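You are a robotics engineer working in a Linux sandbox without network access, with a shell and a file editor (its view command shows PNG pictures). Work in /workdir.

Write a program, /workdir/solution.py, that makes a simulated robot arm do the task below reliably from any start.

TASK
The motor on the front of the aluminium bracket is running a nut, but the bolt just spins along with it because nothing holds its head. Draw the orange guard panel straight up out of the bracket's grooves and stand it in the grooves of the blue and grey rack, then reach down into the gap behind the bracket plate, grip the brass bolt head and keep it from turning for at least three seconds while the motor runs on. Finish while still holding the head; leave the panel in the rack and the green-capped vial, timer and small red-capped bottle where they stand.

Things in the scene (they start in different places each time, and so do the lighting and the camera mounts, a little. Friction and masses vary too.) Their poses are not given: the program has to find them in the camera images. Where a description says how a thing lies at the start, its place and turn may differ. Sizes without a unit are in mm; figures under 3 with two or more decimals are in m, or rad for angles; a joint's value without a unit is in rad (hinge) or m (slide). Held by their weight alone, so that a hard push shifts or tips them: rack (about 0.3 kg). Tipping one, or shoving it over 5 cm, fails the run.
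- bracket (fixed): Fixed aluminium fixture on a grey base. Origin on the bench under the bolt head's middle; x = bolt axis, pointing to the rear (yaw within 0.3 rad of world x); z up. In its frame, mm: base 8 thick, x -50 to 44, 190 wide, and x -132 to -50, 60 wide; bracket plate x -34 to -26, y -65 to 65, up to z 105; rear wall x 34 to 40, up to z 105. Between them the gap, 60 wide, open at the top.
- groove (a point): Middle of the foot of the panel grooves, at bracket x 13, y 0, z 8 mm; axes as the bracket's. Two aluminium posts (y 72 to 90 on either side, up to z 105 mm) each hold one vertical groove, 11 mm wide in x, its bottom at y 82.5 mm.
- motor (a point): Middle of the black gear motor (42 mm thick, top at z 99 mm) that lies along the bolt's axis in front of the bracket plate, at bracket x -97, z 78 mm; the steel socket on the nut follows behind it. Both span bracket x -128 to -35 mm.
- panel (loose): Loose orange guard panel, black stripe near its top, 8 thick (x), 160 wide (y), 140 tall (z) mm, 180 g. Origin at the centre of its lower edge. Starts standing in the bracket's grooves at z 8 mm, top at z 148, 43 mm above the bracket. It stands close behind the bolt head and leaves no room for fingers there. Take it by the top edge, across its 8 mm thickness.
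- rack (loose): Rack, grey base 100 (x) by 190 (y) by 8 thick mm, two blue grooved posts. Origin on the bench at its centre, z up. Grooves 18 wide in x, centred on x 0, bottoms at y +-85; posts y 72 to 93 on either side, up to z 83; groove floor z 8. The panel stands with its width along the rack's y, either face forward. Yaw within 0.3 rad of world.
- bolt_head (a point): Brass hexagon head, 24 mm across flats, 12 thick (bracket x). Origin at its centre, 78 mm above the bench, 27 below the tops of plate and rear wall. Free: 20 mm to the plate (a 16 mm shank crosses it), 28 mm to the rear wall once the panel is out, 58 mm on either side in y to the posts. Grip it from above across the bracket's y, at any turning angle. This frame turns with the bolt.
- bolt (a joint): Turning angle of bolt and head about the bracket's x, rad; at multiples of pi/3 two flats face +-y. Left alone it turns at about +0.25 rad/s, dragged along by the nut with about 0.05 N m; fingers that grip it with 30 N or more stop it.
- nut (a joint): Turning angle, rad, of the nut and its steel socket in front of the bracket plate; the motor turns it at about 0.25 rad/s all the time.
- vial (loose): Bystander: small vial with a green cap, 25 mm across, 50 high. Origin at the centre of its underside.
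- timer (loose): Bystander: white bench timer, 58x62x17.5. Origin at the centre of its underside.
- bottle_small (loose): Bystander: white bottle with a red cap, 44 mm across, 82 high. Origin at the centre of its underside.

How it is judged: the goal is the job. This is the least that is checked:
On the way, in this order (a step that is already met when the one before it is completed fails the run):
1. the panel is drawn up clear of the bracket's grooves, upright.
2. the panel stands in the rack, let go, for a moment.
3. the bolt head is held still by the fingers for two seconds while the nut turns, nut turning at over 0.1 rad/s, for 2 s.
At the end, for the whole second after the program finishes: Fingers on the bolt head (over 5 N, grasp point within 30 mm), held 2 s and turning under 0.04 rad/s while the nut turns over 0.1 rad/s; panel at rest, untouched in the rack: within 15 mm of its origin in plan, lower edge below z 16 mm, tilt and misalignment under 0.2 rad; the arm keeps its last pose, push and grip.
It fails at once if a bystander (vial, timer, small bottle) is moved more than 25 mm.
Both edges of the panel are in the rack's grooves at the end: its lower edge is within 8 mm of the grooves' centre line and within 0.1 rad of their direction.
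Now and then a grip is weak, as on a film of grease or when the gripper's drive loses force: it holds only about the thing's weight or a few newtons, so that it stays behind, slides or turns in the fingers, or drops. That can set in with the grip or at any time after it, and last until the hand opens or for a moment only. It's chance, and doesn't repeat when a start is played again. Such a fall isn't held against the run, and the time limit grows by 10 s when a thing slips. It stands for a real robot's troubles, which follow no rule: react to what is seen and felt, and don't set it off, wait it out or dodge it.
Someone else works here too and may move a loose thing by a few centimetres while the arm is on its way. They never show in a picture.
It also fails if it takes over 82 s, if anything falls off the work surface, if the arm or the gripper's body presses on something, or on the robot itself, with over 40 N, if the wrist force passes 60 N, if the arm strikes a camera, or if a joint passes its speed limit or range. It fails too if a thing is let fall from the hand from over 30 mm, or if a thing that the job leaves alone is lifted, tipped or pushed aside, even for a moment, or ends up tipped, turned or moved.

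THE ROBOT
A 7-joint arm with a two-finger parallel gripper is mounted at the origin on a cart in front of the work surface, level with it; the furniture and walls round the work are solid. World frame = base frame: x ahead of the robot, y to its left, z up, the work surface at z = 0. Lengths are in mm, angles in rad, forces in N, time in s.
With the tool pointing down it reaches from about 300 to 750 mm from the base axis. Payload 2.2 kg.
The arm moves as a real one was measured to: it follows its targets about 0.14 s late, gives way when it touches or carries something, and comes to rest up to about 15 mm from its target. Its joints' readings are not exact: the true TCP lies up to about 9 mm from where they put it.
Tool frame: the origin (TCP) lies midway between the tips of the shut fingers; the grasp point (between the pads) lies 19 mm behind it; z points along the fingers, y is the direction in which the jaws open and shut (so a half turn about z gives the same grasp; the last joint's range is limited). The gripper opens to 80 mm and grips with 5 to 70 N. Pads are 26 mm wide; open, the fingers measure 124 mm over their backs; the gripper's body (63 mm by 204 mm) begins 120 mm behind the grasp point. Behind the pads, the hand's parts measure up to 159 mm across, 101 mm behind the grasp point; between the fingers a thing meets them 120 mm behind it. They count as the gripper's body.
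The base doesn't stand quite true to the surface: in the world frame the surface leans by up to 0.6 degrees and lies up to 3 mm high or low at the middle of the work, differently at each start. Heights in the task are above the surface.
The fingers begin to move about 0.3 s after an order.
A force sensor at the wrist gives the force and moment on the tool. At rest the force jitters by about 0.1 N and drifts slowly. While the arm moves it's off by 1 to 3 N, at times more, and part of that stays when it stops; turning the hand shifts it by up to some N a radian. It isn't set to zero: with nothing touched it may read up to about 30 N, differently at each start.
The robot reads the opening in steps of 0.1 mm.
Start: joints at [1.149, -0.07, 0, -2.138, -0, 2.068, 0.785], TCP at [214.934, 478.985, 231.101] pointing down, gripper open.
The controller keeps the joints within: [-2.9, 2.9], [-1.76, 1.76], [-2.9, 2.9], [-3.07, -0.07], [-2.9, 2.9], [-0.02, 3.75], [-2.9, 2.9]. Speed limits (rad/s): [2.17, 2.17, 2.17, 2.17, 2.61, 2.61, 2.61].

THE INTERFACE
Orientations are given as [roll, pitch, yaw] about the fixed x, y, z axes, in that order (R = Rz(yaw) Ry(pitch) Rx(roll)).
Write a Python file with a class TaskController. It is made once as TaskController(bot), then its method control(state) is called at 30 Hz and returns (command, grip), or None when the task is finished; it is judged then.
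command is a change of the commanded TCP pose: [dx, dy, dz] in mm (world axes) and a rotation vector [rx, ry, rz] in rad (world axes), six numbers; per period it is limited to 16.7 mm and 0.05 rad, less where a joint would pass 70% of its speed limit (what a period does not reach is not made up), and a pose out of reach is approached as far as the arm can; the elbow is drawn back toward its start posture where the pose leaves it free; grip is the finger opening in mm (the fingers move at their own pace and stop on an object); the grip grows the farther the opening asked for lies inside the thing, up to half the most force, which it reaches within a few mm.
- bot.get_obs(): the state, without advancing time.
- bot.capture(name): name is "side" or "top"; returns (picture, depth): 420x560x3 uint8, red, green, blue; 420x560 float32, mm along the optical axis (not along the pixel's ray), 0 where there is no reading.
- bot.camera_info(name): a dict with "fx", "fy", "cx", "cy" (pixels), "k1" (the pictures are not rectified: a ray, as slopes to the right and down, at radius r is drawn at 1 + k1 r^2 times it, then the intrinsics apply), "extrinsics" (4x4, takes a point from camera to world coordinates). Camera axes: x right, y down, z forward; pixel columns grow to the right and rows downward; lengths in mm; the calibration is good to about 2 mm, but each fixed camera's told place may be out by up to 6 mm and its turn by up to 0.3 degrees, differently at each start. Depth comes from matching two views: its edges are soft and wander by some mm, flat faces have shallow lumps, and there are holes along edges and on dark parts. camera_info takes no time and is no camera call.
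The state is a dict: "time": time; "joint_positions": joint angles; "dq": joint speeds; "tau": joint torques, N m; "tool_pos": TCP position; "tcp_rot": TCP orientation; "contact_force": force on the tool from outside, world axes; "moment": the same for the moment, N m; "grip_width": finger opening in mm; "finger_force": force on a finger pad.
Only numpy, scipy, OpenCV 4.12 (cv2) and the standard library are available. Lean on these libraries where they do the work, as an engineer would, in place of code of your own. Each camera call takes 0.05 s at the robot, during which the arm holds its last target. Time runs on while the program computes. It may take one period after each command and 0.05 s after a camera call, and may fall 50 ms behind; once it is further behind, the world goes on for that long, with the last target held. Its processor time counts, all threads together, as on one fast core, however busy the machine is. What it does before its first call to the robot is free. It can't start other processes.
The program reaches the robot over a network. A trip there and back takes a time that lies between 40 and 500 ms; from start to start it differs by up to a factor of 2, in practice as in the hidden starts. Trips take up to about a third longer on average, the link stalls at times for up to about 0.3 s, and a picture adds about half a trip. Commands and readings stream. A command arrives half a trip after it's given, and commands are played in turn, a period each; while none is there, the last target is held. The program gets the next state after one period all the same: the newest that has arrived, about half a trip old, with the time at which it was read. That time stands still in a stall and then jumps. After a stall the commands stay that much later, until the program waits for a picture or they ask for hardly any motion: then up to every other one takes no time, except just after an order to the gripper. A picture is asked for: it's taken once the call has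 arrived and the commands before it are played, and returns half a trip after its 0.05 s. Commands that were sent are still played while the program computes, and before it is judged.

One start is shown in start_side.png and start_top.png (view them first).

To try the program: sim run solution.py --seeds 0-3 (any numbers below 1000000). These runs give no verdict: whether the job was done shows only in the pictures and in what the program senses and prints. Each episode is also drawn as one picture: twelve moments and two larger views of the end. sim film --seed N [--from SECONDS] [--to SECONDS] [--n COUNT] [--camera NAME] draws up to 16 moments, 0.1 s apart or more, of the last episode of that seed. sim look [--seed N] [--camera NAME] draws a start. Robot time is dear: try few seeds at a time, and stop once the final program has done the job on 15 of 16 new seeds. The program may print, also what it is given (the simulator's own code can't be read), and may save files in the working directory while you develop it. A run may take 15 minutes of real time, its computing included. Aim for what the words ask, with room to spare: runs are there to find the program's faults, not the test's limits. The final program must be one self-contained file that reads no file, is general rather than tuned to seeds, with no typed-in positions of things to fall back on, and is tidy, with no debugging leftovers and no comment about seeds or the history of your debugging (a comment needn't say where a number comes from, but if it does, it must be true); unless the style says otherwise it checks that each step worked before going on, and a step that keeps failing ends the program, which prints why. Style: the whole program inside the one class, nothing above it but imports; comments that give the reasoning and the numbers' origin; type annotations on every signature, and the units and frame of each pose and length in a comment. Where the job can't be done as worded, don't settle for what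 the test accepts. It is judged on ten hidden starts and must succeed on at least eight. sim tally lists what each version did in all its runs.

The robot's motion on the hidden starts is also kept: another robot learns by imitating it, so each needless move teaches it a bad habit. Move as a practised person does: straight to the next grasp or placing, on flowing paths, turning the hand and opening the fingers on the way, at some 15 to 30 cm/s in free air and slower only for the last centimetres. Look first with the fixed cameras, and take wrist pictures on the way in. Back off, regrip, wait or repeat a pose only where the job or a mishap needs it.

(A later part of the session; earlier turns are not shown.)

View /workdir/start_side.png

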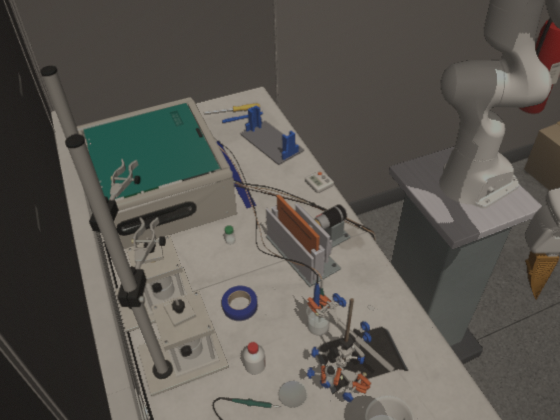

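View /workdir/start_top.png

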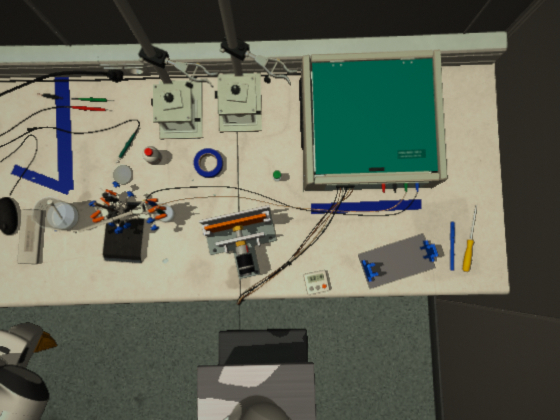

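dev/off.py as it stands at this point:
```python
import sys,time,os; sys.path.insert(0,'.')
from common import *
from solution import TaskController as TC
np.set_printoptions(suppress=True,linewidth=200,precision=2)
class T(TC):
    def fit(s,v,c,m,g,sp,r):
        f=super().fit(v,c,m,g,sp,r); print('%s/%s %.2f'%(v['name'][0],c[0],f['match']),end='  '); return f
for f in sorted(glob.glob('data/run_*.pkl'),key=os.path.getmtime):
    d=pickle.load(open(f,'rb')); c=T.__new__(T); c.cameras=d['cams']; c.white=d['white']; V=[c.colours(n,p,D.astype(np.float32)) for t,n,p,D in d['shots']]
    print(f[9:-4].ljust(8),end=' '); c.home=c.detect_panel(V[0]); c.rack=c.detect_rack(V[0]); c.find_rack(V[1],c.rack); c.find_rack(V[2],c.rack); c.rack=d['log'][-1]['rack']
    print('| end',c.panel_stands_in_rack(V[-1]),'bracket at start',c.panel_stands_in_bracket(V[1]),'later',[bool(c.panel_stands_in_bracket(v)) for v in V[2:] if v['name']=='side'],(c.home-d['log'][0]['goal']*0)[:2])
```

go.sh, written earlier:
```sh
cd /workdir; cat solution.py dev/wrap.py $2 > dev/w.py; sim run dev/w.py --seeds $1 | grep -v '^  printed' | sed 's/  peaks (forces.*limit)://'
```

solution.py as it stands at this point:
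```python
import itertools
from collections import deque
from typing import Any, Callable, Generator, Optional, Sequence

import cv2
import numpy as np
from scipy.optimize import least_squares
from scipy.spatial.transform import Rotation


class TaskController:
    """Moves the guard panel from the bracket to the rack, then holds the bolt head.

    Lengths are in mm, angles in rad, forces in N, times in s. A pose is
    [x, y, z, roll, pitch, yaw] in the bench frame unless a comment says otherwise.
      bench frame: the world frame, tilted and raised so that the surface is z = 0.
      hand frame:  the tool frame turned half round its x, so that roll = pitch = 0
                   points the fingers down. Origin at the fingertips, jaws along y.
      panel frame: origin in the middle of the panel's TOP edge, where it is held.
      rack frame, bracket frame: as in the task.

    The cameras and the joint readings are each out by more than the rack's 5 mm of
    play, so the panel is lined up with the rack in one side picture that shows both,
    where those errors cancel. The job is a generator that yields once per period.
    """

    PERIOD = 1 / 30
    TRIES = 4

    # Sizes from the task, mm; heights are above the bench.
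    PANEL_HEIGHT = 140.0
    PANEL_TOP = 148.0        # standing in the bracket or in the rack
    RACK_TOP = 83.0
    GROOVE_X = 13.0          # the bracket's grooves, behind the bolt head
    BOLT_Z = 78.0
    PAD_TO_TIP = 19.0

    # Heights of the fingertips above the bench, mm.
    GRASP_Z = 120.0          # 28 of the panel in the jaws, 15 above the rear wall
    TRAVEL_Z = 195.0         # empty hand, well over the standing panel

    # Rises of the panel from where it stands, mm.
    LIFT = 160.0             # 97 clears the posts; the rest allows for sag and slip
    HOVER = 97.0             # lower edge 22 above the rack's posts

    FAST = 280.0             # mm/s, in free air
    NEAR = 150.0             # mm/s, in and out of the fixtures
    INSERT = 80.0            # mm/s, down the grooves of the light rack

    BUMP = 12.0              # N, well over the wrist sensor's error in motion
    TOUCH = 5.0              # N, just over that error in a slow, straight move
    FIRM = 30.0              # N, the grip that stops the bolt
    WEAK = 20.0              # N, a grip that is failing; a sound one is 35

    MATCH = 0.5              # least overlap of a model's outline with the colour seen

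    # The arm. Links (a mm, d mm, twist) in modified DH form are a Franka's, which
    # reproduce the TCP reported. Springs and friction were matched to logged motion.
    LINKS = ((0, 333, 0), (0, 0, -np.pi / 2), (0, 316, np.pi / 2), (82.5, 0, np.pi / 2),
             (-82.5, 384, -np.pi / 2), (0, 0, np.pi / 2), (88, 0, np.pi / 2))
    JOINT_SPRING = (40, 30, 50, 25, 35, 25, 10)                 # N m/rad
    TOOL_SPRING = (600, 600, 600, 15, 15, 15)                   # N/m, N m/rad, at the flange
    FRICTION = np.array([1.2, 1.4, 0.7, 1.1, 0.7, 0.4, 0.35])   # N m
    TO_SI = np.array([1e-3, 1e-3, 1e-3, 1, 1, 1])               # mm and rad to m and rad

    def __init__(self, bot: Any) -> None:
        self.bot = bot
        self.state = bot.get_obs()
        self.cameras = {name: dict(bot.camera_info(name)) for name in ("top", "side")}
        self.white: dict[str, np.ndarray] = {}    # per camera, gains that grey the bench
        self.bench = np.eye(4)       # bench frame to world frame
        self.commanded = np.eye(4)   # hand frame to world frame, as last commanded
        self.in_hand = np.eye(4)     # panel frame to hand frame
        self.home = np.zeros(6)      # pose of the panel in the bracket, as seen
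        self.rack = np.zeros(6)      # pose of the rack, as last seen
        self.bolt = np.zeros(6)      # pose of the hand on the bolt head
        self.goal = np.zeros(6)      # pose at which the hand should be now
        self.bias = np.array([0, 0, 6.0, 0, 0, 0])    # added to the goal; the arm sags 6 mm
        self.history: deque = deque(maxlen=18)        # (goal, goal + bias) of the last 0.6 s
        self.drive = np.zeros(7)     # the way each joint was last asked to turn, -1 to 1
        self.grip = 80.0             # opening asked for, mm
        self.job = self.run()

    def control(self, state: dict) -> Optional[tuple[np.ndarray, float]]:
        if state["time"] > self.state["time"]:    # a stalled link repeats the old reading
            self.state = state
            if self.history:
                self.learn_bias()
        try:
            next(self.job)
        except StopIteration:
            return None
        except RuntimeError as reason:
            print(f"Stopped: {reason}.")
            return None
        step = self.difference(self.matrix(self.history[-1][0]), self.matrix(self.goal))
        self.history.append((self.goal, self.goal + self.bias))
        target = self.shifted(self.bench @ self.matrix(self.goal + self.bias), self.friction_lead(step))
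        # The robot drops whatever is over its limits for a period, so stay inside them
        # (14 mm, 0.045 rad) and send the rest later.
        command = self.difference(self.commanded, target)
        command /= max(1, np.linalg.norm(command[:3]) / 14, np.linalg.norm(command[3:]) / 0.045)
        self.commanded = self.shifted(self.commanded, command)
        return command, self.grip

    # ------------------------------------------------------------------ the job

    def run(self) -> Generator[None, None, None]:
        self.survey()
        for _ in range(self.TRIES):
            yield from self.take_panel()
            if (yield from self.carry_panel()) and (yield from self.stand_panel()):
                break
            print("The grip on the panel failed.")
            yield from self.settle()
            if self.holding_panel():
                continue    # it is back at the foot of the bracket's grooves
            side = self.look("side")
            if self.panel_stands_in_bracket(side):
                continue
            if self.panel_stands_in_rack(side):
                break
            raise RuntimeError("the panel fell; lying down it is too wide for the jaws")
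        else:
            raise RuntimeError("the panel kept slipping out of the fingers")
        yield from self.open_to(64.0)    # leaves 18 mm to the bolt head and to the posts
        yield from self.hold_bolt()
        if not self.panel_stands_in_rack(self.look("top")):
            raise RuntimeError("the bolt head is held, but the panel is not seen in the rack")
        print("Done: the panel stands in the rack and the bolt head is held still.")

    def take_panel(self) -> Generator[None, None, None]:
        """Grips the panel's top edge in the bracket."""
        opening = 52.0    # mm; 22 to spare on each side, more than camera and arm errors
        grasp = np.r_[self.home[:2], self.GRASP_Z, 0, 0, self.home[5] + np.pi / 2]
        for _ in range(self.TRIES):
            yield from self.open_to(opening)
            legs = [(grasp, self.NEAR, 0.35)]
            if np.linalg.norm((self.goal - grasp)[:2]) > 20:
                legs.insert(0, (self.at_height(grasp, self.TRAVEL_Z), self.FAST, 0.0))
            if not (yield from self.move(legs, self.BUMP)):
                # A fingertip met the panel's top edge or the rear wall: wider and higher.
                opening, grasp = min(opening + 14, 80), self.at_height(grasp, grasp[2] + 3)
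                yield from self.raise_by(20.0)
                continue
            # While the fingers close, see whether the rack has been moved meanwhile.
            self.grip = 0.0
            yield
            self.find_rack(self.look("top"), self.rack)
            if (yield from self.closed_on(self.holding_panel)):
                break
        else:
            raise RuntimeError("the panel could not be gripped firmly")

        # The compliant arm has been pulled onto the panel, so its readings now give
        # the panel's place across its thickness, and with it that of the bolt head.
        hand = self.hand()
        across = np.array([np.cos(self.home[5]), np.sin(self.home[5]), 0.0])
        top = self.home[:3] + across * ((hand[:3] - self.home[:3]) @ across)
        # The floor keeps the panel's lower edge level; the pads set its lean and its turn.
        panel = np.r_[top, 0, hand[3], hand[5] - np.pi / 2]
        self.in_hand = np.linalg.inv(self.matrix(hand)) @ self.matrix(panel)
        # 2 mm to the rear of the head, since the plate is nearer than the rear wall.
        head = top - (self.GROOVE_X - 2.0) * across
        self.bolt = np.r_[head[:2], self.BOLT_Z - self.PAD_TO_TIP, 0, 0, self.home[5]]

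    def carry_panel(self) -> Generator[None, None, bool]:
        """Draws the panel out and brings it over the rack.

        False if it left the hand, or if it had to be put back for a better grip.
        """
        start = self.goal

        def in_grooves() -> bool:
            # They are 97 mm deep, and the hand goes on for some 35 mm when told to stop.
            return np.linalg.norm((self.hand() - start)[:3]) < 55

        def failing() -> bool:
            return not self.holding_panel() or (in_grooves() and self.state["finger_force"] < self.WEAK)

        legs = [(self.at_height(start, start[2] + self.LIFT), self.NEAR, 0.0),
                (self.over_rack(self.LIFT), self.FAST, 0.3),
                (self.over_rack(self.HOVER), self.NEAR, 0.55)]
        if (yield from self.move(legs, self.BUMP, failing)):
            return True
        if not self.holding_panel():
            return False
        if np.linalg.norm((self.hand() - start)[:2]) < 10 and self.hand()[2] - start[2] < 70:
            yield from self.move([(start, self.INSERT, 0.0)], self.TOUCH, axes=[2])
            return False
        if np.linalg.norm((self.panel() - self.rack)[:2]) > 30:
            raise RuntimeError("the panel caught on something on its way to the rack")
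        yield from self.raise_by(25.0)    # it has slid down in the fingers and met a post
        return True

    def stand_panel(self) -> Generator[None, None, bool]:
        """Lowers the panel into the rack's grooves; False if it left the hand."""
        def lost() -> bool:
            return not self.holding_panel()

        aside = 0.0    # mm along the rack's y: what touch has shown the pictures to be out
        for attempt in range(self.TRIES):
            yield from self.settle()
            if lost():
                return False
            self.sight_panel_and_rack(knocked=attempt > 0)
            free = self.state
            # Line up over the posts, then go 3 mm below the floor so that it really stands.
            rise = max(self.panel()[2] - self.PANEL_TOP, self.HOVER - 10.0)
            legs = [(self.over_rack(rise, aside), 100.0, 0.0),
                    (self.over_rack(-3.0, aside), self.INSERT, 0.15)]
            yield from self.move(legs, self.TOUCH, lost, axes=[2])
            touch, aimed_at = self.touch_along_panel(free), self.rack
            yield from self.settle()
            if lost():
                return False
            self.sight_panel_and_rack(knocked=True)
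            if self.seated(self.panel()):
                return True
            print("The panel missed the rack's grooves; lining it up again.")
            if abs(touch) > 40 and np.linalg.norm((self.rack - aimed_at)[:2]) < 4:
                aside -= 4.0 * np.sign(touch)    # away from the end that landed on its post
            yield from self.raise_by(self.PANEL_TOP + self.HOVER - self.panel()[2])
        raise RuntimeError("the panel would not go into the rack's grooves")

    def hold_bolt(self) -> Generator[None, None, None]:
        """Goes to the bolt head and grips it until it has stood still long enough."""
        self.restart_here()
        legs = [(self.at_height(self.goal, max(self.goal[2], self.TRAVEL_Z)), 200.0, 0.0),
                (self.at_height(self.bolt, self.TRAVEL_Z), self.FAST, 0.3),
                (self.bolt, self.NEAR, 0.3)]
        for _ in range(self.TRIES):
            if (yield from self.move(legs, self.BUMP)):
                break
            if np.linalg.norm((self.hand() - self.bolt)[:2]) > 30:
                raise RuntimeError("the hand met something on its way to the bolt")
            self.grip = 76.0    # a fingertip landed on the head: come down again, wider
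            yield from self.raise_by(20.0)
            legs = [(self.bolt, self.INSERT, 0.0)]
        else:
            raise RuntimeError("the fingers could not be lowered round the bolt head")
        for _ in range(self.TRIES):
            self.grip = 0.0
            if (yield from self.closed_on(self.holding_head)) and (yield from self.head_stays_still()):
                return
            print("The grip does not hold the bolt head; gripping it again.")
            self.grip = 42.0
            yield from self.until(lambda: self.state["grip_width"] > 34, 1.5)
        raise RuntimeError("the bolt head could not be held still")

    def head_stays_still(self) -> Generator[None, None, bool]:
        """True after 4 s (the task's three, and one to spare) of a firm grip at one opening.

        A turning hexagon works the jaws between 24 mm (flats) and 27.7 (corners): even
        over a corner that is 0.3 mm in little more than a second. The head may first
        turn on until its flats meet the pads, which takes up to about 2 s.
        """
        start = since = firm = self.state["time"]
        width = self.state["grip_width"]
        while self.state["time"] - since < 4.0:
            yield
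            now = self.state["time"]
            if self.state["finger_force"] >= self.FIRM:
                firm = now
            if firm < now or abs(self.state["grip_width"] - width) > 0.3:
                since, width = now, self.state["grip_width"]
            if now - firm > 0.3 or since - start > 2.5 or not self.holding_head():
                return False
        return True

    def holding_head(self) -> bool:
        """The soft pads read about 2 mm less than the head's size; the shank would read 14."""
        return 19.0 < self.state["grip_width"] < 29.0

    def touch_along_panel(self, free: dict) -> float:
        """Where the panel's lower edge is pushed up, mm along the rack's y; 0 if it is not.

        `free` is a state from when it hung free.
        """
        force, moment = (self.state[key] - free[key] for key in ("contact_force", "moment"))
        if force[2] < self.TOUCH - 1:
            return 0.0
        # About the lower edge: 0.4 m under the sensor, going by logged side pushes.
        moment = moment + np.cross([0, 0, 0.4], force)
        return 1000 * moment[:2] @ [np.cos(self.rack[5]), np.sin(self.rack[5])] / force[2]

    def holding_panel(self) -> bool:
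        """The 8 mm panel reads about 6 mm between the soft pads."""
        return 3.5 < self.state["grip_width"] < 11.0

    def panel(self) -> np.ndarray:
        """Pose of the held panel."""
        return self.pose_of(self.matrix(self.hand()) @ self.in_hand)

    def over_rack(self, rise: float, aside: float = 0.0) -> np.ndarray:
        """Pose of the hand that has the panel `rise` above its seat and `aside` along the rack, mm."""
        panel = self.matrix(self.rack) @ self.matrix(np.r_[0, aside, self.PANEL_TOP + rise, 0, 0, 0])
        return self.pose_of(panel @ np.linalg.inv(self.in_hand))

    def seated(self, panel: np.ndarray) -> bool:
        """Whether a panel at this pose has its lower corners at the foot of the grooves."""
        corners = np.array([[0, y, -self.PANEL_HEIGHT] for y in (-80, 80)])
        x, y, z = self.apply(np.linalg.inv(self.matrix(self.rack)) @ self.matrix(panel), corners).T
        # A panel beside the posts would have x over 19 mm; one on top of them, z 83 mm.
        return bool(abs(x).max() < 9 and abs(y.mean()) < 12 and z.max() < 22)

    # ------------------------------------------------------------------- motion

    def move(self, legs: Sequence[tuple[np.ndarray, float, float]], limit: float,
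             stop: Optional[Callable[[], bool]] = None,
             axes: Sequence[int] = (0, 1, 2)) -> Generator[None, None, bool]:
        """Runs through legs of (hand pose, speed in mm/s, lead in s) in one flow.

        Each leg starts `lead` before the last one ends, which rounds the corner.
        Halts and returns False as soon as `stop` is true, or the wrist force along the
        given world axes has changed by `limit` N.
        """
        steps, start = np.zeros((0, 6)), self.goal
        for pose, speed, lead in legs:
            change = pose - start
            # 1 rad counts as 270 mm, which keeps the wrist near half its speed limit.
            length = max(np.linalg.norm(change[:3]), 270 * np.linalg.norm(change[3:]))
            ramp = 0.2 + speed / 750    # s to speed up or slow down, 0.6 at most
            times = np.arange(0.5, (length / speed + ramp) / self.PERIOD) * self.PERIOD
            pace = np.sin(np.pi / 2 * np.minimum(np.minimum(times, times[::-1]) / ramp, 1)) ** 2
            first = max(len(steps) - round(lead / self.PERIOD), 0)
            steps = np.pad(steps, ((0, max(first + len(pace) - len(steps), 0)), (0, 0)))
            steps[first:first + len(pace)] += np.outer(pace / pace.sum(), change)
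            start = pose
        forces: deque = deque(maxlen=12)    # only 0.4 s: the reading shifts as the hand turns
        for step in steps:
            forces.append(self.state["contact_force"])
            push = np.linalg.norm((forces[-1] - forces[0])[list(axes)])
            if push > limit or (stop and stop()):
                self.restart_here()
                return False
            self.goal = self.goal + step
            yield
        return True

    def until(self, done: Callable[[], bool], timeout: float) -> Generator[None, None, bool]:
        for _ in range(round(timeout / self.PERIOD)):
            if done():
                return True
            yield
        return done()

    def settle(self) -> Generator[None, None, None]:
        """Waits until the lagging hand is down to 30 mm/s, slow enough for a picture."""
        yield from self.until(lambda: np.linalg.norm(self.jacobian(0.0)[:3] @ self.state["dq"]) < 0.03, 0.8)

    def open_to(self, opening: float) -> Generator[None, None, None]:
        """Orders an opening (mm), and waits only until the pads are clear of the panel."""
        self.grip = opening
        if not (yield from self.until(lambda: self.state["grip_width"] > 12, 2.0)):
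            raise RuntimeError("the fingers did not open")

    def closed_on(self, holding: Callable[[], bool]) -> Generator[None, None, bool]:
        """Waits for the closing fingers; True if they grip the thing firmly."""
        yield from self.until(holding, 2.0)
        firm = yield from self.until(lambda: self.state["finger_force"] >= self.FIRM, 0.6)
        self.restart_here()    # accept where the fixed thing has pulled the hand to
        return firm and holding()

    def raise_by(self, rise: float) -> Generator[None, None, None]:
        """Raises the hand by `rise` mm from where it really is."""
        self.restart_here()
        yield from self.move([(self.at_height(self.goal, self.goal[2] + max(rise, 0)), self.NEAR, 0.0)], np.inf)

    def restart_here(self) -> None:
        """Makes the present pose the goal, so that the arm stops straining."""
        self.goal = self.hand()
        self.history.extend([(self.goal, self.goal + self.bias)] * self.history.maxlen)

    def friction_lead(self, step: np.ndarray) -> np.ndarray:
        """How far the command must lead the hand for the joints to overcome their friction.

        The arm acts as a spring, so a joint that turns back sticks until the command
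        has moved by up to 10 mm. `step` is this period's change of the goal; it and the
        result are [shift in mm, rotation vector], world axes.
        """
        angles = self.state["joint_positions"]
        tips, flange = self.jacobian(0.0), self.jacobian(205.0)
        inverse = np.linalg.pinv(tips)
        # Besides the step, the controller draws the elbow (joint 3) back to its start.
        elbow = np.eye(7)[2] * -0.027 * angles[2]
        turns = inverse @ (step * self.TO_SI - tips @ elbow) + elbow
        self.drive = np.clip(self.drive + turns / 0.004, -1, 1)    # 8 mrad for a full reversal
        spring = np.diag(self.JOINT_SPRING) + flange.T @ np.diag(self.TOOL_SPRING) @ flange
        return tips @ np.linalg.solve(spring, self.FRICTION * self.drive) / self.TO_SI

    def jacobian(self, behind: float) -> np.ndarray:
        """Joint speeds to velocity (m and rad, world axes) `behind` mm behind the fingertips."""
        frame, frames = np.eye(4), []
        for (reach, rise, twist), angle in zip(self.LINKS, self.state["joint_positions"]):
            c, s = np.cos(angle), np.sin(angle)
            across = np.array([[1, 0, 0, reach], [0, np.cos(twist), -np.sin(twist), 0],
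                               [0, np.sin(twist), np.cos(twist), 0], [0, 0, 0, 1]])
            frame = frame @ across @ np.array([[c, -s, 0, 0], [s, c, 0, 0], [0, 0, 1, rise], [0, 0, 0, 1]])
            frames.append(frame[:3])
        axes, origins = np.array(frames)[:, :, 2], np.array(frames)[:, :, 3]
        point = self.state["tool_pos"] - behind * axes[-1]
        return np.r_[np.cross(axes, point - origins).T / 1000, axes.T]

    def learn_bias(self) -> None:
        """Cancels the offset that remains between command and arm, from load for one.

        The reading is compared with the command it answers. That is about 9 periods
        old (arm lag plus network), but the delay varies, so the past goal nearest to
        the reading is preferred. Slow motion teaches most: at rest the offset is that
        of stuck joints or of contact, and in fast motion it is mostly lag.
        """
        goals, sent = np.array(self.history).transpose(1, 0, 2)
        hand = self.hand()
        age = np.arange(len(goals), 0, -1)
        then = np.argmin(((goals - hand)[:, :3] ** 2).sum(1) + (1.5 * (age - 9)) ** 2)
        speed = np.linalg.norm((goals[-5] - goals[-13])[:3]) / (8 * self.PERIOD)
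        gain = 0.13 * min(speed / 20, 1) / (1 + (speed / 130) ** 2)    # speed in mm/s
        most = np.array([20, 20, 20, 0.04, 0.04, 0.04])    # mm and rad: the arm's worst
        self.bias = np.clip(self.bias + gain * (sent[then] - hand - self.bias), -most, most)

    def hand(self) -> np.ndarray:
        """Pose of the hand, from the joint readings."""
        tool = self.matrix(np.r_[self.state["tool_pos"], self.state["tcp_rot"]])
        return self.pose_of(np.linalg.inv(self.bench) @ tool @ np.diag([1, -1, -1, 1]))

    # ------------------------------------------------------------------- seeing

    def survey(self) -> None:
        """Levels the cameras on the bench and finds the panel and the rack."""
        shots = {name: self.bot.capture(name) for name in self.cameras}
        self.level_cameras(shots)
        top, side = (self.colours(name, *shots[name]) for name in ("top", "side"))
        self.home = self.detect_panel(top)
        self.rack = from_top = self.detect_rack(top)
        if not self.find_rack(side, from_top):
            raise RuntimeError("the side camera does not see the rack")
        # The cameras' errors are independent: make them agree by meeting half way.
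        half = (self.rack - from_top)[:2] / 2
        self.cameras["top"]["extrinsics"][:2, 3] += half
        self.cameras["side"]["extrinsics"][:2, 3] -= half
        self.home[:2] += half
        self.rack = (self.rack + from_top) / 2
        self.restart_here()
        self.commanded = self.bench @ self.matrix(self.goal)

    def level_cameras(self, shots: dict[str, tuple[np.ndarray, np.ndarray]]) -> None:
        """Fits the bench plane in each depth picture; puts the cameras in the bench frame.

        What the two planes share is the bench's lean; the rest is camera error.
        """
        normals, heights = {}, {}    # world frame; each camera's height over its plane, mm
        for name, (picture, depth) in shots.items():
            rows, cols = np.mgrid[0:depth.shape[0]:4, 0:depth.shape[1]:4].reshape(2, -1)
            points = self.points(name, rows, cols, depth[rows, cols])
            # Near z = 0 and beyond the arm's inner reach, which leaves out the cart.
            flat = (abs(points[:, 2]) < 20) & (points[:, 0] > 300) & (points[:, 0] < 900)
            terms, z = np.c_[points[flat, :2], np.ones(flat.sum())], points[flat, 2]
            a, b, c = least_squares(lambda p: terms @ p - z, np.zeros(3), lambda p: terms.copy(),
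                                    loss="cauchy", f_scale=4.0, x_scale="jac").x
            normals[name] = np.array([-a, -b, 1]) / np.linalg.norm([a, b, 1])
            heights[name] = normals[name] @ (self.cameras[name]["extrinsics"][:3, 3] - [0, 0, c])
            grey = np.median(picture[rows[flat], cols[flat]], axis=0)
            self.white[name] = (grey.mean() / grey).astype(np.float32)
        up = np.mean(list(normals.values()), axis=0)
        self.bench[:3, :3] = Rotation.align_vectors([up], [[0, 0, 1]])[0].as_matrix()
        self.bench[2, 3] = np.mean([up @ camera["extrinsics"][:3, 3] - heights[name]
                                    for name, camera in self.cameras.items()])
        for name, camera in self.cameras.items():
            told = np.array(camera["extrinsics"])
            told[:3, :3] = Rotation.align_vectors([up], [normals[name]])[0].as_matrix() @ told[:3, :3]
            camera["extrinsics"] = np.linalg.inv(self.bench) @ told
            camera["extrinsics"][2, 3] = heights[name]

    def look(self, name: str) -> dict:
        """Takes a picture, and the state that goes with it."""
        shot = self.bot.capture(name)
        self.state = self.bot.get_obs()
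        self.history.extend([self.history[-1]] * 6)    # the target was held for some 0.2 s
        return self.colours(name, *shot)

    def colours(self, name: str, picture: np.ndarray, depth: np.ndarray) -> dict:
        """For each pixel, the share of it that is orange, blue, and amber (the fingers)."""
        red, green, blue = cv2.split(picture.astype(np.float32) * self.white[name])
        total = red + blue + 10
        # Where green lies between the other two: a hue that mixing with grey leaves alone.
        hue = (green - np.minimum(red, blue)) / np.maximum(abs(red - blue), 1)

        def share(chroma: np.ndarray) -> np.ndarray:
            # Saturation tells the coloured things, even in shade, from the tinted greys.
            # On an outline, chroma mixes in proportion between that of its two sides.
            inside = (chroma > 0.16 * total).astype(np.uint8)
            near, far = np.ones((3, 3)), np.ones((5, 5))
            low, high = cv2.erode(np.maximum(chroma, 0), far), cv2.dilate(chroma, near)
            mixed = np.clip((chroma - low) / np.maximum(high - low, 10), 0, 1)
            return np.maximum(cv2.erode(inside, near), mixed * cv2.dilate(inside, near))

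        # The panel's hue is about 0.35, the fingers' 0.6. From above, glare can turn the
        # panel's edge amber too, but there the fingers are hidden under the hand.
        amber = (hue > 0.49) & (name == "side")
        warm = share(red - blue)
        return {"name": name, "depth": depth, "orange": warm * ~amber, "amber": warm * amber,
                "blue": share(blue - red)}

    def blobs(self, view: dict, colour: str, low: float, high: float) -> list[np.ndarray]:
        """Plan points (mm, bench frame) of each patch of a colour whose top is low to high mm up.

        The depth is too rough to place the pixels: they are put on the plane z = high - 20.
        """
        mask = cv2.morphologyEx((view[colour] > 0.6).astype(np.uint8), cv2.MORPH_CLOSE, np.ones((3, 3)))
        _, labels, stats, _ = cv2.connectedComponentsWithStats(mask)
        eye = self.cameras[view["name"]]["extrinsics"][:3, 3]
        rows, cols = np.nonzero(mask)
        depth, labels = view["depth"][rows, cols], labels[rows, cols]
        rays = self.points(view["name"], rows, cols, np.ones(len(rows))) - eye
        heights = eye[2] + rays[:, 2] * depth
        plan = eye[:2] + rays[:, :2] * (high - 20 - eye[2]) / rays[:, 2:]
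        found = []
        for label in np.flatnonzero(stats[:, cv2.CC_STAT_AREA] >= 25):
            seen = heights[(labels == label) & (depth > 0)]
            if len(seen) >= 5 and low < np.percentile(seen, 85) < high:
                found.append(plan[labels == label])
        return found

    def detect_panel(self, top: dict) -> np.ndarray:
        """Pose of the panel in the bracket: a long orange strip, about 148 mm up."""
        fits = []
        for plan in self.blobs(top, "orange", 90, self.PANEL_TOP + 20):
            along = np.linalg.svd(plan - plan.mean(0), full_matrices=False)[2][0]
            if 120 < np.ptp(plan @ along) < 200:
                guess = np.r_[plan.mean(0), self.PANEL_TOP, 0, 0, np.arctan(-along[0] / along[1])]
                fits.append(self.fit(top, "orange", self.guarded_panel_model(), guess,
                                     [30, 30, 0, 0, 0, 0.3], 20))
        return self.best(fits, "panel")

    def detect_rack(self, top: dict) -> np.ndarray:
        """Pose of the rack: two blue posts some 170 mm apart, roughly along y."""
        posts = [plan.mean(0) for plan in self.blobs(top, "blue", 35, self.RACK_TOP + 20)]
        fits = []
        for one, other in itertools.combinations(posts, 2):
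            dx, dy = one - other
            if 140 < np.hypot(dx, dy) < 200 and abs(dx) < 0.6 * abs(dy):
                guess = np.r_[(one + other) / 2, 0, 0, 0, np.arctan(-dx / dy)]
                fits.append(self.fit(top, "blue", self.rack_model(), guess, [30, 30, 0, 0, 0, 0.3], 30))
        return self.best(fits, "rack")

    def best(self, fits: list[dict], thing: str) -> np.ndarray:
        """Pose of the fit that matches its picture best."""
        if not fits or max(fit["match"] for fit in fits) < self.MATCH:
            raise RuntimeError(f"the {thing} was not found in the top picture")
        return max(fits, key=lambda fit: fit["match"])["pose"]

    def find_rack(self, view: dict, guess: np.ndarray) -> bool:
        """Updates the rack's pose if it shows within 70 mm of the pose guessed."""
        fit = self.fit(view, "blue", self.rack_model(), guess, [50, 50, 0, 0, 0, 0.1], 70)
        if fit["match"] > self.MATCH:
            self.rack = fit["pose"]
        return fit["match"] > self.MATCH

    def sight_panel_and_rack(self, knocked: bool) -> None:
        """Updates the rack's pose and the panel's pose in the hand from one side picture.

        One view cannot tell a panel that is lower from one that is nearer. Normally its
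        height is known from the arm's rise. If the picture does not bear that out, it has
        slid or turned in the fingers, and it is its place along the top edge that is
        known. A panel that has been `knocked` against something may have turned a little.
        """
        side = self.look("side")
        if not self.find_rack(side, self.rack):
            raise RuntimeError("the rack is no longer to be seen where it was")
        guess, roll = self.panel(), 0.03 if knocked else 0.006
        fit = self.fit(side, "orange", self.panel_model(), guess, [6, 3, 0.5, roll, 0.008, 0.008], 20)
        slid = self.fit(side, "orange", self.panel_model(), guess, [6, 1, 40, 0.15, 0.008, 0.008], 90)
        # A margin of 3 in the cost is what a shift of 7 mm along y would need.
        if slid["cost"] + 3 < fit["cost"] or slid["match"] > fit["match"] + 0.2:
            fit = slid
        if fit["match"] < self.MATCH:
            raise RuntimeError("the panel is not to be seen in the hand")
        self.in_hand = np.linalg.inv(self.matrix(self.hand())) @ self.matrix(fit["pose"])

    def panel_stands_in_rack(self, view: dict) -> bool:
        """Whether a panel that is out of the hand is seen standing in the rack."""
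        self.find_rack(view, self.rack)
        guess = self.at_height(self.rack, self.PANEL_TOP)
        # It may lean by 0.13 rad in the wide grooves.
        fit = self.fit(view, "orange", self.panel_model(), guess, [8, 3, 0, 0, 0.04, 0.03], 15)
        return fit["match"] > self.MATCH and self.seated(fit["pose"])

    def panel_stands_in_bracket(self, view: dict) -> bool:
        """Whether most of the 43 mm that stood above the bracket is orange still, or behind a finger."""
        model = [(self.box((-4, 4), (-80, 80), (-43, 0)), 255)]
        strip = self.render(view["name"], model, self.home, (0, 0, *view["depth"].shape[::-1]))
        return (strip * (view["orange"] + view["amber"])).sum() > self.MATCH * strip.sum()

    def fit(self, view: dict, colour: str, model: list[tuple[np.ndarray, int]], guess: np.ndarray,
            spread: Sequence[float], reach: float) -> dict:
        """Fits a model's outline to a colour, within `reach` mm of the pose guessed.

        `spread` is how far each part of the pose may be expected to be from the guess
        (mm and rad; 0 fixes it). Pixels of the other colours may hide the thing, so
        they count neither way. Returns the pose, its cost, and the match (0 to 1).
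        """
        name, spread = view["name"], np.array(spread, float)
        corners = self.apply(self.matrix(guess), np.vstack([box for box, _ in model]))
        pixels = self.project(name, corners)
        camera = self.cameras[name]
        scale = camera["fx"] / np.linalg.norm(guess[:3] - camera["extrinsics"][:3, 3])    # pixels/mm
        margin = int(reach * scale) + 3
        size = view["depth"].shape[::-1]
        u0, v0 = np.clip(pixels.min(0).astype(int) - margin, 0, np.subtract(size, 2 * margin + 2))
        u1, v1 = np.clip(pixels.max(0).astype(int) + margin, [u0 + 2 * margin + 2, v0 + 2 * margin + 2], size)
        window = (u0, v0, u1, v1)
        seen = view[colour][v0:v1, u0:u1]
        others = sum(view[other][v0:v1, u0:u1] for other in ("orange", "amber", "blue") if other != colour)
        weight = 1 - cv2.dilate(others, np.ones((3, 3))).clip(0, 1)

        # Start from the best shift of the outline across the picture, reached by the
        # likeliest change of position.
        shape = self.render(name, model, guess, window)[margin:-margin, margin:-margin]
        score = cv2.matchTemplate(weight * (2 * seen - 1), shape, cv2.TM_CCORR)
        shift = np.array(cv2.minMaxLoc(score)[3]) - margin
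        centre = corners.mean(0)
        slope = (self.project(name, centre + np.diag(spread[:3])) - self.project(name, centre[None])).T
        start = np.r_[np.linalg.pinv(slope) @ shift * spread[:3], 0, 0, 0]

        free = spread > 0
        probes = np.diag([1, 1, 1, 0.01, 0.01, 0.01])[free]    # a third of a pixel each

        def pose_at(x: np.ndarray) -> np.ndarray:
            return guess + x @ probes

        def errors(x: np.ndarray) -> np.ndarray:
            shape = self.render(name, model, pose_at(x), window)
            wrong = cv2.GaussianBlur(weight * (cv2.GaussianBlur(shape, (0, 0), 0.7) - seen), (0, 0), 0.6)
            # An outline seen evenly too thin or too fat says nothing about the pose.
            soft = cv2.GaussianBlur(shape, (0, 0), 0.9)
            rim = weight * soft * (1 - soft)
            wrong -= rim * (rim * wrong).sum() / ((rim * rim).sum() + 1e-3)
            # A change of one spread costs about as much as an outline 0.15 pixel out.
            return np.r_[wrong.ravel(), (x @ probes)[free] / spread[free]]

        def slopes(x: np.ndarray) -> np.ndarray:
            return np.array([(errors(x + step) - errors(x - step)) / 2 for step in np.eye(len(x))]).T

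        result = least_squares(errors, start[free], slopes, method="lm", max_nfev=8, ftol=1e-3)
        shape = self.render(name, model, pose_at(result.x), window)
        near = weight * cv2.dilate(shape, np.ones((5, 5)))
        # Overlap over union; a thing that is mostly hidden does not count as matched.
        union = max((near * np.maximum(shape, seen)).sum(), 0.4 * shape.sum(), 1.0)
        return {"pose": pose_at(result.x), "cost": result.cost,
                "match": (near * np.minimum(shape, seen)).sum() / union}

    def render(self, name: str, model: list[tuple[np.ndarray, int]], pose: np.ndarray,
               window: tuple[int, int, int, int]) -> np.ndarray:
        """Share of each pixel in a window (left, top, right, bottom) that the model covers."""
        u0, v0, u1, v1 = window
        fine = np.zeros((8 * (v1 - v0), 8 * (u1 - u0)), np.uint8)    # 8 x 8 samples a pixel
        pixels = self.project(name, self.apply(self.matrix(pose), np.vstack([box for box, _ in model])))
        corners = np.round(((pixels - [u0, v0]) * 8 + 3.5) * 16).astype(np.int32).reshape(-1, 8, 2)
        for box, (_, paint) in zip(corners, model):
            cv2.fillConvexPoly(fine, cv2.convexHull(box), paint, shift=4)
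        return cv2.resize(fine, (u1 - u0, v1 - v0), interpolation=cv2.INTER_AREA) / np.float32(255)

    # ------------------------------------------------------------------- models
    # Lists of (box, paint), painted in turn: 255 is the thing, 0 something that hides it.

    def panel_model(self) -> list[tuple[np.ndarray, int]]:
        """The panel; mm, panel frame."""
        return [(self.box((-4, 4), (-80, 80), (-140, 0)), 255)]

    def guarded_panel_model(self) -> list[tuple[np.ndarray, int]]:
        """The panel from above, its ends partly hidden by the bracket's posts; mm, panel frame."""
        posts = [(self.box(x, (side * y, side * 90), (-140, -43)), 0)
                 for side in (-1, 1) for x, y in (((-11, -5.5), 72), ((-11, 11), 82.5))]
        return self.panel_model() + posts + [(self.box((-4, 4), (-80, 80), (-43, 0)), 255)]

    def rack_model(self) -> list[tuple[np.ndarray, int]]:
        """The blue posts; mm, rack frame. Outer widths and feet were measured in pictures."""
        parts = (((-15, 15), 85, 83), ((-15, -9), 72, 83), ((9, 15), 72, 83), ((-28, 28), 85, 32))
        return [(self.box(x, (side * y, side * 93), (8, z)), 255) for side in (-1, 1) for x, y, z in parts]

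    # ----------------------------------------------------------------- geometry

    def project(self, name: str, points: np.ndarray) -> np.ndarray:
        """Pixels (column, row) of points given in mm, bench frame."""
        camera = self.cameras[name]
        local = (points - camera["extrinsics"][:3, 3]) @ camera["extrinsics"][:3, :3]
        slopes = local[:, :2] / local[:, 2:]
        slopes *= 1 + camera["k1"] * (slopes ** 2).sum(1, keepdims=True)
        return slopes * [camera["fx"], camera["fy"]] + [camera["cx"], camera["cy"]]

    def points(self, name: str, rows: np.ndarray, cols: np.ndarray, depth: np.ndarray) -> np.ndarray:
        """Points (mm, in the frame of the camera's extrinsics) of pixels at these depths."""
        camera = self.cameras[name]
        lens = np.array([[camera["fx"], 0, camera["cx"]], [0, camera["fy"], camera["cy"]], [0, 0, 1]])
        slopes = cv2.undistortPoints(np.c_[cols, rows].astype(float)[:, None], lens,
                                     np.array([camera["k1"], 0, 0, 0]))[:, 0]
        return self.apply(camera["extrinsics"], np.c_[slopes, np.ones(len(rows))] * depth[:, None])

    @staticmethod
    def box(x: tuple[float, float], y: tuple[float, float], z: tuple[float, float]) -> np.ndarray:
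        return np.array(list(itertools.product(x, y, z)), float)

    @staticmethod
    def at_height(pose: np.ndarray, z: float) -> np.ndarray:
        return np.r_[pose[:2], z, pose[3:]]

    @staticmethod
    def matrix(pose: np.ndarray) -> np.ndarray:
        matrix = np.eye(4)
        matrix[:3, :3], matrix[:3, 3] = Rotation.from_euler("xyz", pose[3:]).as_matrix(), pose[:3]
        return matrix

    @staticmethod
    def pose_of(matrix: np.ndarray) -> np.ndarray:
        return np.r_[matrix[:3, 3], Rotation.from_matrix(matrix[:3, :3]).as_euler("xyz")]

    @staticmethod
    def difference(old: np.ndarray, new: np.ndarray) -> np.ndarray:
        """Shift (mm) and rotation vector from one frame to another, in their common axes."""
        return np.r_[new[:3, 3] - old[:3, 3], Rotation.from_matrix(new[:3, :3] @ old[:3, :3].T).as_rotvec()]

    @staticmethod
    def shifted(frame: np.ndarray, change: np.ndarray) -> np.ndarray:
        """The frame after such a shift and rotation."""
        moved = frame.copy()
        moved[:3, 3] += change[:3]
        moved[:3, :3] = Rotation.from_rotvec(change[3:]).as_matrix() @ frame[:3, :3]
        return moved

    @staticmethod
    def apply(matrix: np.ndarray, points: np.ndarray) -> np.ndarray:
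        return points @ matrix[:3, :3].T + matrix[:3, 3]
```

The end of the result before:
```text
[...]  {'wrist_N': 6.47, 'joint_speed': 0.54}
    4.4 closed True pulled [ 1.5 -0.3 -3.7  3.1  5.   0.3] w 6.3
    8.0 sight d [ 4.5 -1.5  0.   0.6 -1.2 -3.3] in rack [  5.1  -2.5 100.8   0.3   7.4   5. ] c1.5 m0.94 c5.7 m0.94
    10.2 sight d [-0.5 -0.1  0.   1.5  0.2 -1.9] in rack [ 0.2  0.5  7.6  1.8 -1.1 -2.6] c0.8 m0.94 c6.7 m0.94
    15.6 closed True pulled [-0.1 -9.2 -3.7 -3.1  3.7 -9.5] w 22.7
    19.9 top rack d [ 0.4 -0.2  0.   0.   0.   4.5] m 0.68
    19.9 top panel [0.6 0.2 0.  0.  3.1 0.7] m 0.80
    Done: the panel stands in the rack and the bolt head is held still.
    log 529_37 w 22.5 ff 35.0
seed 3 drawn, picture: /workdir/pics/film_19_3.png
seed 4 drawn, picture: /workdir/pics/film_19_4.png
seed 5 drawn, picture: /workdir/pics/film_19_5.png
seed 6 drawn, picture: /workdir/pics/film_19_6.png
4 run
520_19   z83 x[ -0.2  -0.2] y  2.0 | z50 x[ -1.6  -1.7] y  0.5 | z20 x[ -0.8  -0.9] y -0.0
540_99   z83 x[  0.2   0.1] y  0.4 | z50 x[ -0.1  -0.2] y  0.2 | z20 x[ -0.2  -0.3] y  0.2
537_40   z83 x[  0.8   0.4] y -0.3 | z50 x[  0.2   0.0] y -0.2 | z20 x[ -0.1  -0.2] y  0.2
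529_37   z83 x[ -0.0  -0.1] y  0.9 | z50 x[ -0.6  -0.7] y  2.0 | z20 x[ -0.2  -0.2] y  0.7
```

```bash
cd /workdir; python3 - <<'E'
s=open('solution.py').read()
def rep(a,b):
    global s
    assert s.count(a)==1,a
    s=s.replace(a,b)
def between(a,b,new):
    global s
    i=s.index(a); j=s.index(b,i); s=s[:i]+new+s[j:]
between("    def fit(","    def render(",'''    def fit(self, view: dict, colour: str, model: list[tuple[np.ndarray, int]], guess: np.ndarray,
            spread: Sequence[float], reach: float) -> dict:
        """Fits a model's outline to a colour, within `reach` mm of the pose guessed.

        `spread` is how far each part of the pose may be expected to be from the guess
        (mm and rad; 0 fixes it). Returns the pose, a cost that can be compared between
        fits to one picture, and the match (0 to 1).
        """
        name, spread = view["name"], np.array(spread, float)
        free = spread > 0
        probes = np.diag([1, 1, 1, 0.01, 0.01, 0.01])[free]    # about a third of a pixel each

        # Start from the best shift of the outline across the picture, reached by the
        # likeliest change of position.
        slope = (self.project(name, guess[:3] + np.eye(3)) - self.project(name, guess[None, :3])).T
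        margin = int(reach * np.linalg.norm(slope, 2)) + 1
        window, seen, weight = self.cut_out(view, colour, model, guess, margin)
        shape = self.render(name, model, guess, window)[margin:-margin, margin:-margin]
        score = cv2.matchTemplate(weight * (2 * seen - 1), shape, cv2.TM_CCORR)
        shift = np.array(cv2.minMaxLoc(score)[3]) - margin
        start = np.r_[np.linalg.pinv(slope * spread[:3]) @ shift * spread[:3], 0, 0, 0]
        window, seen, weight = self.cut_out(view, colour, model, guess + start, 8)

        def wrong(shape: np.ndarray) -> np.ndarray:
            # 0.7 pixel is the blur of edges in the pictures.
            error = cv2.GaussianBlur(weight * (cv2.GaussianBlur(shape, (0, 0), 0.7) - seen), (0, 0), 0.6)
            # An outline seen evenly too thin or too fat says nothing about the pose.
            soft = cv2.GaussianBlur(shape, (0, 0), 0.9)
            rim = weight * soft * (1 - soft)
            return (error - rim * (rim * error).sum() / ((rim * rim).sum() + 1e-3)).ravel()

        def errors(x: np.ndarray) -> np.ndarray:
            # A change of one spread costs about as much as an outline 0.15 pixel out.
            change = x @ probes
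            return np.r_[wrong(self.render(name, model, guess + change, window)), change[free] / spread[free]]

        def slopes(x: np.ndarray) -> np.ndarray:
            return np.array([(errors(x + step) - errors(x - step)) / 2 for step in np.eye(len(x))]).T

        result = least_squares(errors, start[free], slopes, method="lm", max_nfev=10, ftol=1e-3)
        pose = guess + result.x @ probes
        shape = self.render(name, model, pose, window)
        near = weight * cv2.dilate(shape, np.ones((5, 5)))
        # Overlap over union; a thing that is mostly hidden does not count as matched.
        union = max((near * np.maximum(shape, seen)).sum(), 0.4 * shape.sum(), 1.0)
        return {"pose": pose, "cost": result.cost - (wrong(0 * shape) ** 2).sum() / 2,
                "match": (near * np.minimum(shape, seen)).sum() / union}

    def cut_out(self, view: dict, colour: str, model: list[tuple[np.ndarray, int]], pose: np.ndarray,
                margin: int) -> tuple[tuple[int, int, int, int], np.ndarray, np.ndarray]:
        """The window `margin` pixels round a model, the colour in it, and each pixel's weight.

        Things of the other colours may hide this one, so their pixels count neither way.
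        """
        pixels = self.project(view["name"], self.corners(model, pose))
        u0, v0 = pixels.min(0).astype(int) - margin
        u1, v1 = pixels.max(0).astype(int) + margin + 2
        move = np.array([[1.0, 0, -u0], [0, 1, -v0]])
        seen, *others = (cv2.warpAffine(view[key], move, (u1 - u0, v1 - v0), flags=cv2.INTER_NEAREST)
                         for key in [colour, *({"orange", "amber", "blue"} - {colour})])
        return (u0, v0, u1, v1), seen, 1 - cv2.dilate(sum(others), np.ones((3, 3))).clip(0, 1)

''')
rep("pixels = self.project(name, self.apply(self.matrix(pose), np.vstack([box for box, _ in model])))","pixels = self.project(name, self.corners(model, pose))")
rep('''    def project(self''','''    def corners(self, model: list[tuple[np.ndarray, int]], pose: np.ndarray) -> np.ndarray:
        """Corners of a model's boxes at a pose; mm, bench frame."""
        return self.apply(self.matrix(pose), np.vstack([box for box, _ in model]))

    def project(self''')
rep(''' or slid["match"] > fit["match"] + 0.2''','')
rep("GRASP_Z = 120.0          # 28 of the panel in the jaws, 15 above the rear wall","GRASP_Z = 121.0          # 27 of the panel in the jaws, 16 above the rear wall")
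open('solution.py','w').write(s)
E
python3 dev/off.py | cut -c1-150; python3 dev/ev.py | cut -c1-190
cat > dev/inj.py <<'E'
_W=TaskController
class TaskController(_W):
    # faults chosen by the bracket's place, so that each seed gets a different one
    def survey(s):
        super().survey(); s.mode=MODES.get(int(s.home[1])//10,''); s.n=0; s.k=0; print('mode',s.mode)
    def control(s,st):
        r=super().control(st)
        if r is None: return r
        c,g=r; z=s.hand()[2]; held=s.holding_panel() and g==0
        if 'lift' in s.mode and s.k==0 and held and s.goal[2]>135: s.n=1; s.k=1
        if s.n==1 and 'lift' in s.mode:
            if g>20: s.n=0
            else: g=7.95
        if 'slide' in s.mode and held and z>265 and s.hand()[1]<s.home[1]-20 and s.n<SL: s.n+=1; g=8.2
        if 'bolt' in s.mode and s.holding_head() and z<80 and st['finger_force']>30 and s.k<2:
            s.n+=1
            if s.n>45: s.k=2
        if s.k==2:
            if g>30: s.k=3
            else: g=26.5
        return c,g
    def over_rack(s,rise,aside=0.): return super().over_rack(rise,aside+(7.5 if 'aim' in s.mode else 0))
MODES={1:'aim',4:'lift bolt',9:'slide',10:'slide'}; SL=3
E
bash dev/go.sh 3-5 dev/inj.py
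```

```text
511_114  t/o 0.89  t/b 0.82  s/b 0.90  t/b 0.82  t/b 0.76  t/o 0.79  | end True bracket at start True later [False, False] [511.07 114.47]
524_56   t/o 0.84  t/b 0.81  s/b 0.89  t/b 0.81  t/b 0.77  t/o 0.87  | end True bracket at start True later [False, False] [523.86  56.86]
502_110  t/o 0.81  t/b 0.84  s/b 0.89  t/b 0.84  t/b 0.80  t/o 0.89  | end True bracket at start True later [False, False, False, False] [502.49 111.5
530_38   t/o 0.88  t/b 0.73  s/b 0.89  t/b 0.73  t/b 0.69  t/o 0.79  | end True bracket at start True later [False, False] [529.63  38.3 ]
520_19   t/o 0.86  t/b 0.81  s/b 0.89  t/b 0.81  t/b 0.77  t/o 0.84  | end True bracket at start True later [False, False] [520.17  19.4 ]
540_99   t/o 0.85  t/b 0.77  s/b 0.89  t/b 0.77  t/b 0.77  t/o 0.83  | end True bracket at start True later [False, False] [540.27  99.66]
537_40   t/o 0.83  t/b 0.78  s/b 0.89  t/b 0.78  t/b 0.73  t/o 0.80  | end True bracket at start True later [False, False] [537.27  40.57]
529_37   t/o 0.88  t/b 0.73  s/b 0.89  t/b 0.74  t/b 0.68  t/o 0.80  | end True bracket at start True later [False, False] [529.71  37.89]
511_114  x 1.7 truth y 3.6 len 157.6 base y 0.6 len 190.8 err prior/free/4/2.5 [ -0.6  -0.3  -0.2  -0.5] d [ -0.9   0.1  -0.0   0.1   3.4  -2.4] m 0.91 c -361.6 
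524_56   x -1.1 truth y 2.7 len 160.0 base y 4.9 len 199.4 err prior/free/4/2.5 [ -2.1  -0.1  -1.5  -2.0] d [ -1.8   0.7  -0.0   0.3   4.1  -2.0] m 0.88 c -86.0 
502_110  x 2.5 truth y 1.7 len 160.9 base y 0.5 len 193.0 err prior/free/4/2.5 [ -3.0   0.3  -1.4  -2.0] d [  2.3   0.5  -0.0   0.2   0.5   0.3] m 0.92 c -161.2 retry
530_38   x 1.8 truth y 3.3 len 159.5 base y 1.5 len 191.9 err prior/free/4/2.5 [  1.3  -2.3  -1.8  -1.3] d [  4.3  -1.7   0.1   0.0  -0.2  -0.6] m 0.95 c -538.3 
520_19   x 0.9 truth y 1.8 len 160.2 base y 1.3 len 191.0 err prior/free/4/2.5 [ -2.1  -1.6  -2.3  -2.2] d [  2.0  -0.1  -0.0  -0.1   0.1  -1.0] m 0.94 c -337.0 
540_99   x -0.8 truth y 0.5 len 159.3 base y 0.8 len 191.5 err prior/free/4/2.5 [ -0.4   0.4   0.0   0.1] d [ -0.5   0.6  -0.0   0.4   3.4  -2.7] m 0.90 c -250.8 
537_40   x 0.5 truth y 5.9 len 166.9 base y 0.8 len 191.3 err prior/free/4/2.5 [ -6.3  -4.9  -5.3  -5.6] d [ -1.8   0.8  -0.0   0.3   0.5  -2.1] m 0.94 c -417.2 
529_37   x 0.4 truth y 1.4 len 159.5 base y 1.8 len 191.9 err prior/free/4/2.5 [  1.4  -1.0  -0.8  -0.5] d [  4.8  -0.9   0.0   0.5  -0.9  -2.7] m 0.95 c -543.2 
[ -1.5  -1.2  -1.7  -1.7] [  2.4   1.7   1.6   1.7]
seed 3: ran (26.6 s, 0.33 s of it while the program computed)
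 {'wrist_N': 8.02, 'joint_speed': 0.58}; upsets: ['rack was moved 25 mm at 7.3 s']
    mode aim
    4.5 closed True pulled [ 1.3 -0.8 -4.3  4.3  7.2  1.7] w 6.2
    8.4 side rack d [-12.7  21.5   0.    0.    0.   -5.5] m 0.88
    8.4 sight d [ 1.8 -0.  -0.   0.   0.2 -0.8] in rack [ 15.3 -15.1 100.5  -1.    8.1   6.3] c-341.2 m0.94 c-341.2 m0.94
    9.6 move stopped [ 427.9 -349.9  186.3   -9.3    9.6 1575.5] [ 0.6 -1.5  6.1] w 6.0 ff 35.0
    9.9 sight d [-1.  -0.8  0.  27.2  2.2  1.2] in rack [  0.4   8.2  76.3  20.5 -11.8   3.6] c-371.6 m0.94 c-372.7 m0.94
    The panel missed the rack's grooves; lining it up again.
    11.1 sight d [  1.   -0.2  -0.  -14.9  -0.4  -1.8] in rack [  0.7   5.5 107.2   5.8 -12.2  -1. ] c-382.3 m0.93 c-382.6 m0.93
    12.1 move stopped [ 428.3 -351.2  187.9   -7.    25.4 1577.3] [ 0.5 -1.7  5. ] w 6.0 ff 35.0
    12.5 sight d [-1.3 -0.3  0.  29.   2.7  0.1] in rack [ 0.4  6.8 77.5 18.8 -7.3 -1.6] c-359.0 m0.93 c-360.1 m0.93
    The panel missed the rack's grooves; lining it up again.
    13.6 sight d [  1.4  -0.4  -0.  -20.1  -1.4  -1. ] in rack [  2.9   3.4 106.3   1.3 -10.3  -4.6] c-368.1 m0.93 c-368.5 m0.93
    15.8 sight d [-0.2  0.5 -0.   1.6  0.1 -0.6] in rack [-0.9  2.7  6.1 -2.3  2.6  2.1] c-253.4 m0.93 c-253.4 m0.93
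    20.9 closed True pulled [ 0.5 -2.5 -3.2  0.4  3.  -5.5] w 21.4
    25.2 top panel [ 0.6  0.9  0.   0.  10.8  2.7] m 0.80
    Done: the panel stands in the rack and the bolt head is held still.
    log 520_19 w 21.4 ff 35.0
seed 4: ran (30.35 s, 0.11 s of it while the program computed)
 {'wrist_N': 8.15, 'joint_speed': 0.52}
    mode lift bolt
    4.3 closed True pulled [ 3.3 -1.  -3.8 -3.5  4.1 -1. ] w 6.6
    5.2 move stopped [ 542.1   40.6  152.5   11.9    9.8 1316. ] [-3.4 -1.1 -4.3] w 7.1 ff 17.5
    5.6 move stopped [ 541.3   41.2  211.2    4.6    1.2 1315.9] [-4.  -0.6  1. ] w 8.0 ff 1.6
    The grip on the panel failed.
    8.4 closed True pulled [  3.3  -1.8 -15.5  -9.5  -2.5  -4.4] w 6.6
    8.6 move stopped [ 540.8   38.6  103.9  -11.1   -3.4 1309.7] [-7.2 -2.5 14.5] w 6.4 ff 35.0
    8.6 move stopped [ 541.3   38.4  104.   -12.6   -3.8 1309.5] [-5.2 -0.6  6. ] w 6.4 ff 35.0
    The grip on the panel failed.
    10.5 closed True pulled [ 3.8 -0.4 -9.3 -4.6 -3.7 -0.3] w 6.4
    13.9 sight d [-2.2 -0.4  0.   0.2  0.6 -0.5] in rack [-5.4  1.6 99.3 -2.4  7.1 -5.2] c-393.1 m0.94 c-393.2 m0.94
    16.1 sight d [ 0.1 -0.1  0.   4.5  0.4 -0.4] in rack [ 0.8  1.   6.8  4.  -0.2 -2.7] c-273.2 m0.94 c-273.2 m0.94
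    21.4 closed True pulled [-0.1 -4.5 -3.8 -3.2  3.3 -4.8] w 22.4
    The grip does not hold the bolt head; gripping it again.
    24.8 closed True pulled [ 0.3 -0.4 -0.1 -4.3 -2.3 -0.6] w 21.3
    28.9 top panel [ 1.  -0.1  0.   0.   6.   2.6] m 0.81
    Done: the panel stands in the rack and the bolt head is held still.
    log 537_40 w 21.3 ff 35.0
seed 5: ran (20.43 s, 0.1 s of it while the program computed)
 {'wrist_N': 6.67, 'joint_speed': 0.54}
    mode slide
    4.2 closed True pulled [ 1.5  0.1 -4.3  2.2  3.9  0.1] w 6.6
    7.8 sight d [-0.5  0.8 -0.   0.9  5.8 -2.7] in rack [ -3.6   1.8 101.   -1.8  10.1  -4.5] c-247.9 m0.89 c-248.5 m0.89
    9.8 sight d [ 0.1  0.  -0.  -0.4  1.  -0.7] in rack [ 1.3  0.5  9.2 -0.9 -1.7 -0. ] c-178.3 m0.90 c-178.3 m0.91
    14.8 closed True pulled [ 0.1 -7.1 -3.9 -4.6  4.1 -6.8] w 22.5
    19.0 top panel [-0.2 -0.5  0.   0.  10.6  6.2] m 0.83
    Done: the panel stands in the rack and the bolt head is held still.
    log 540_99 w 22.5 ff 35.0
seed 3 drawn, picture: /workdir/pics/film_22_3.png
seed 4 drawn, picture: /workdir/pics/film_22_4.png
seed 5 drawn, picture: /workdir/pics/film_22_5.png
3 run
```

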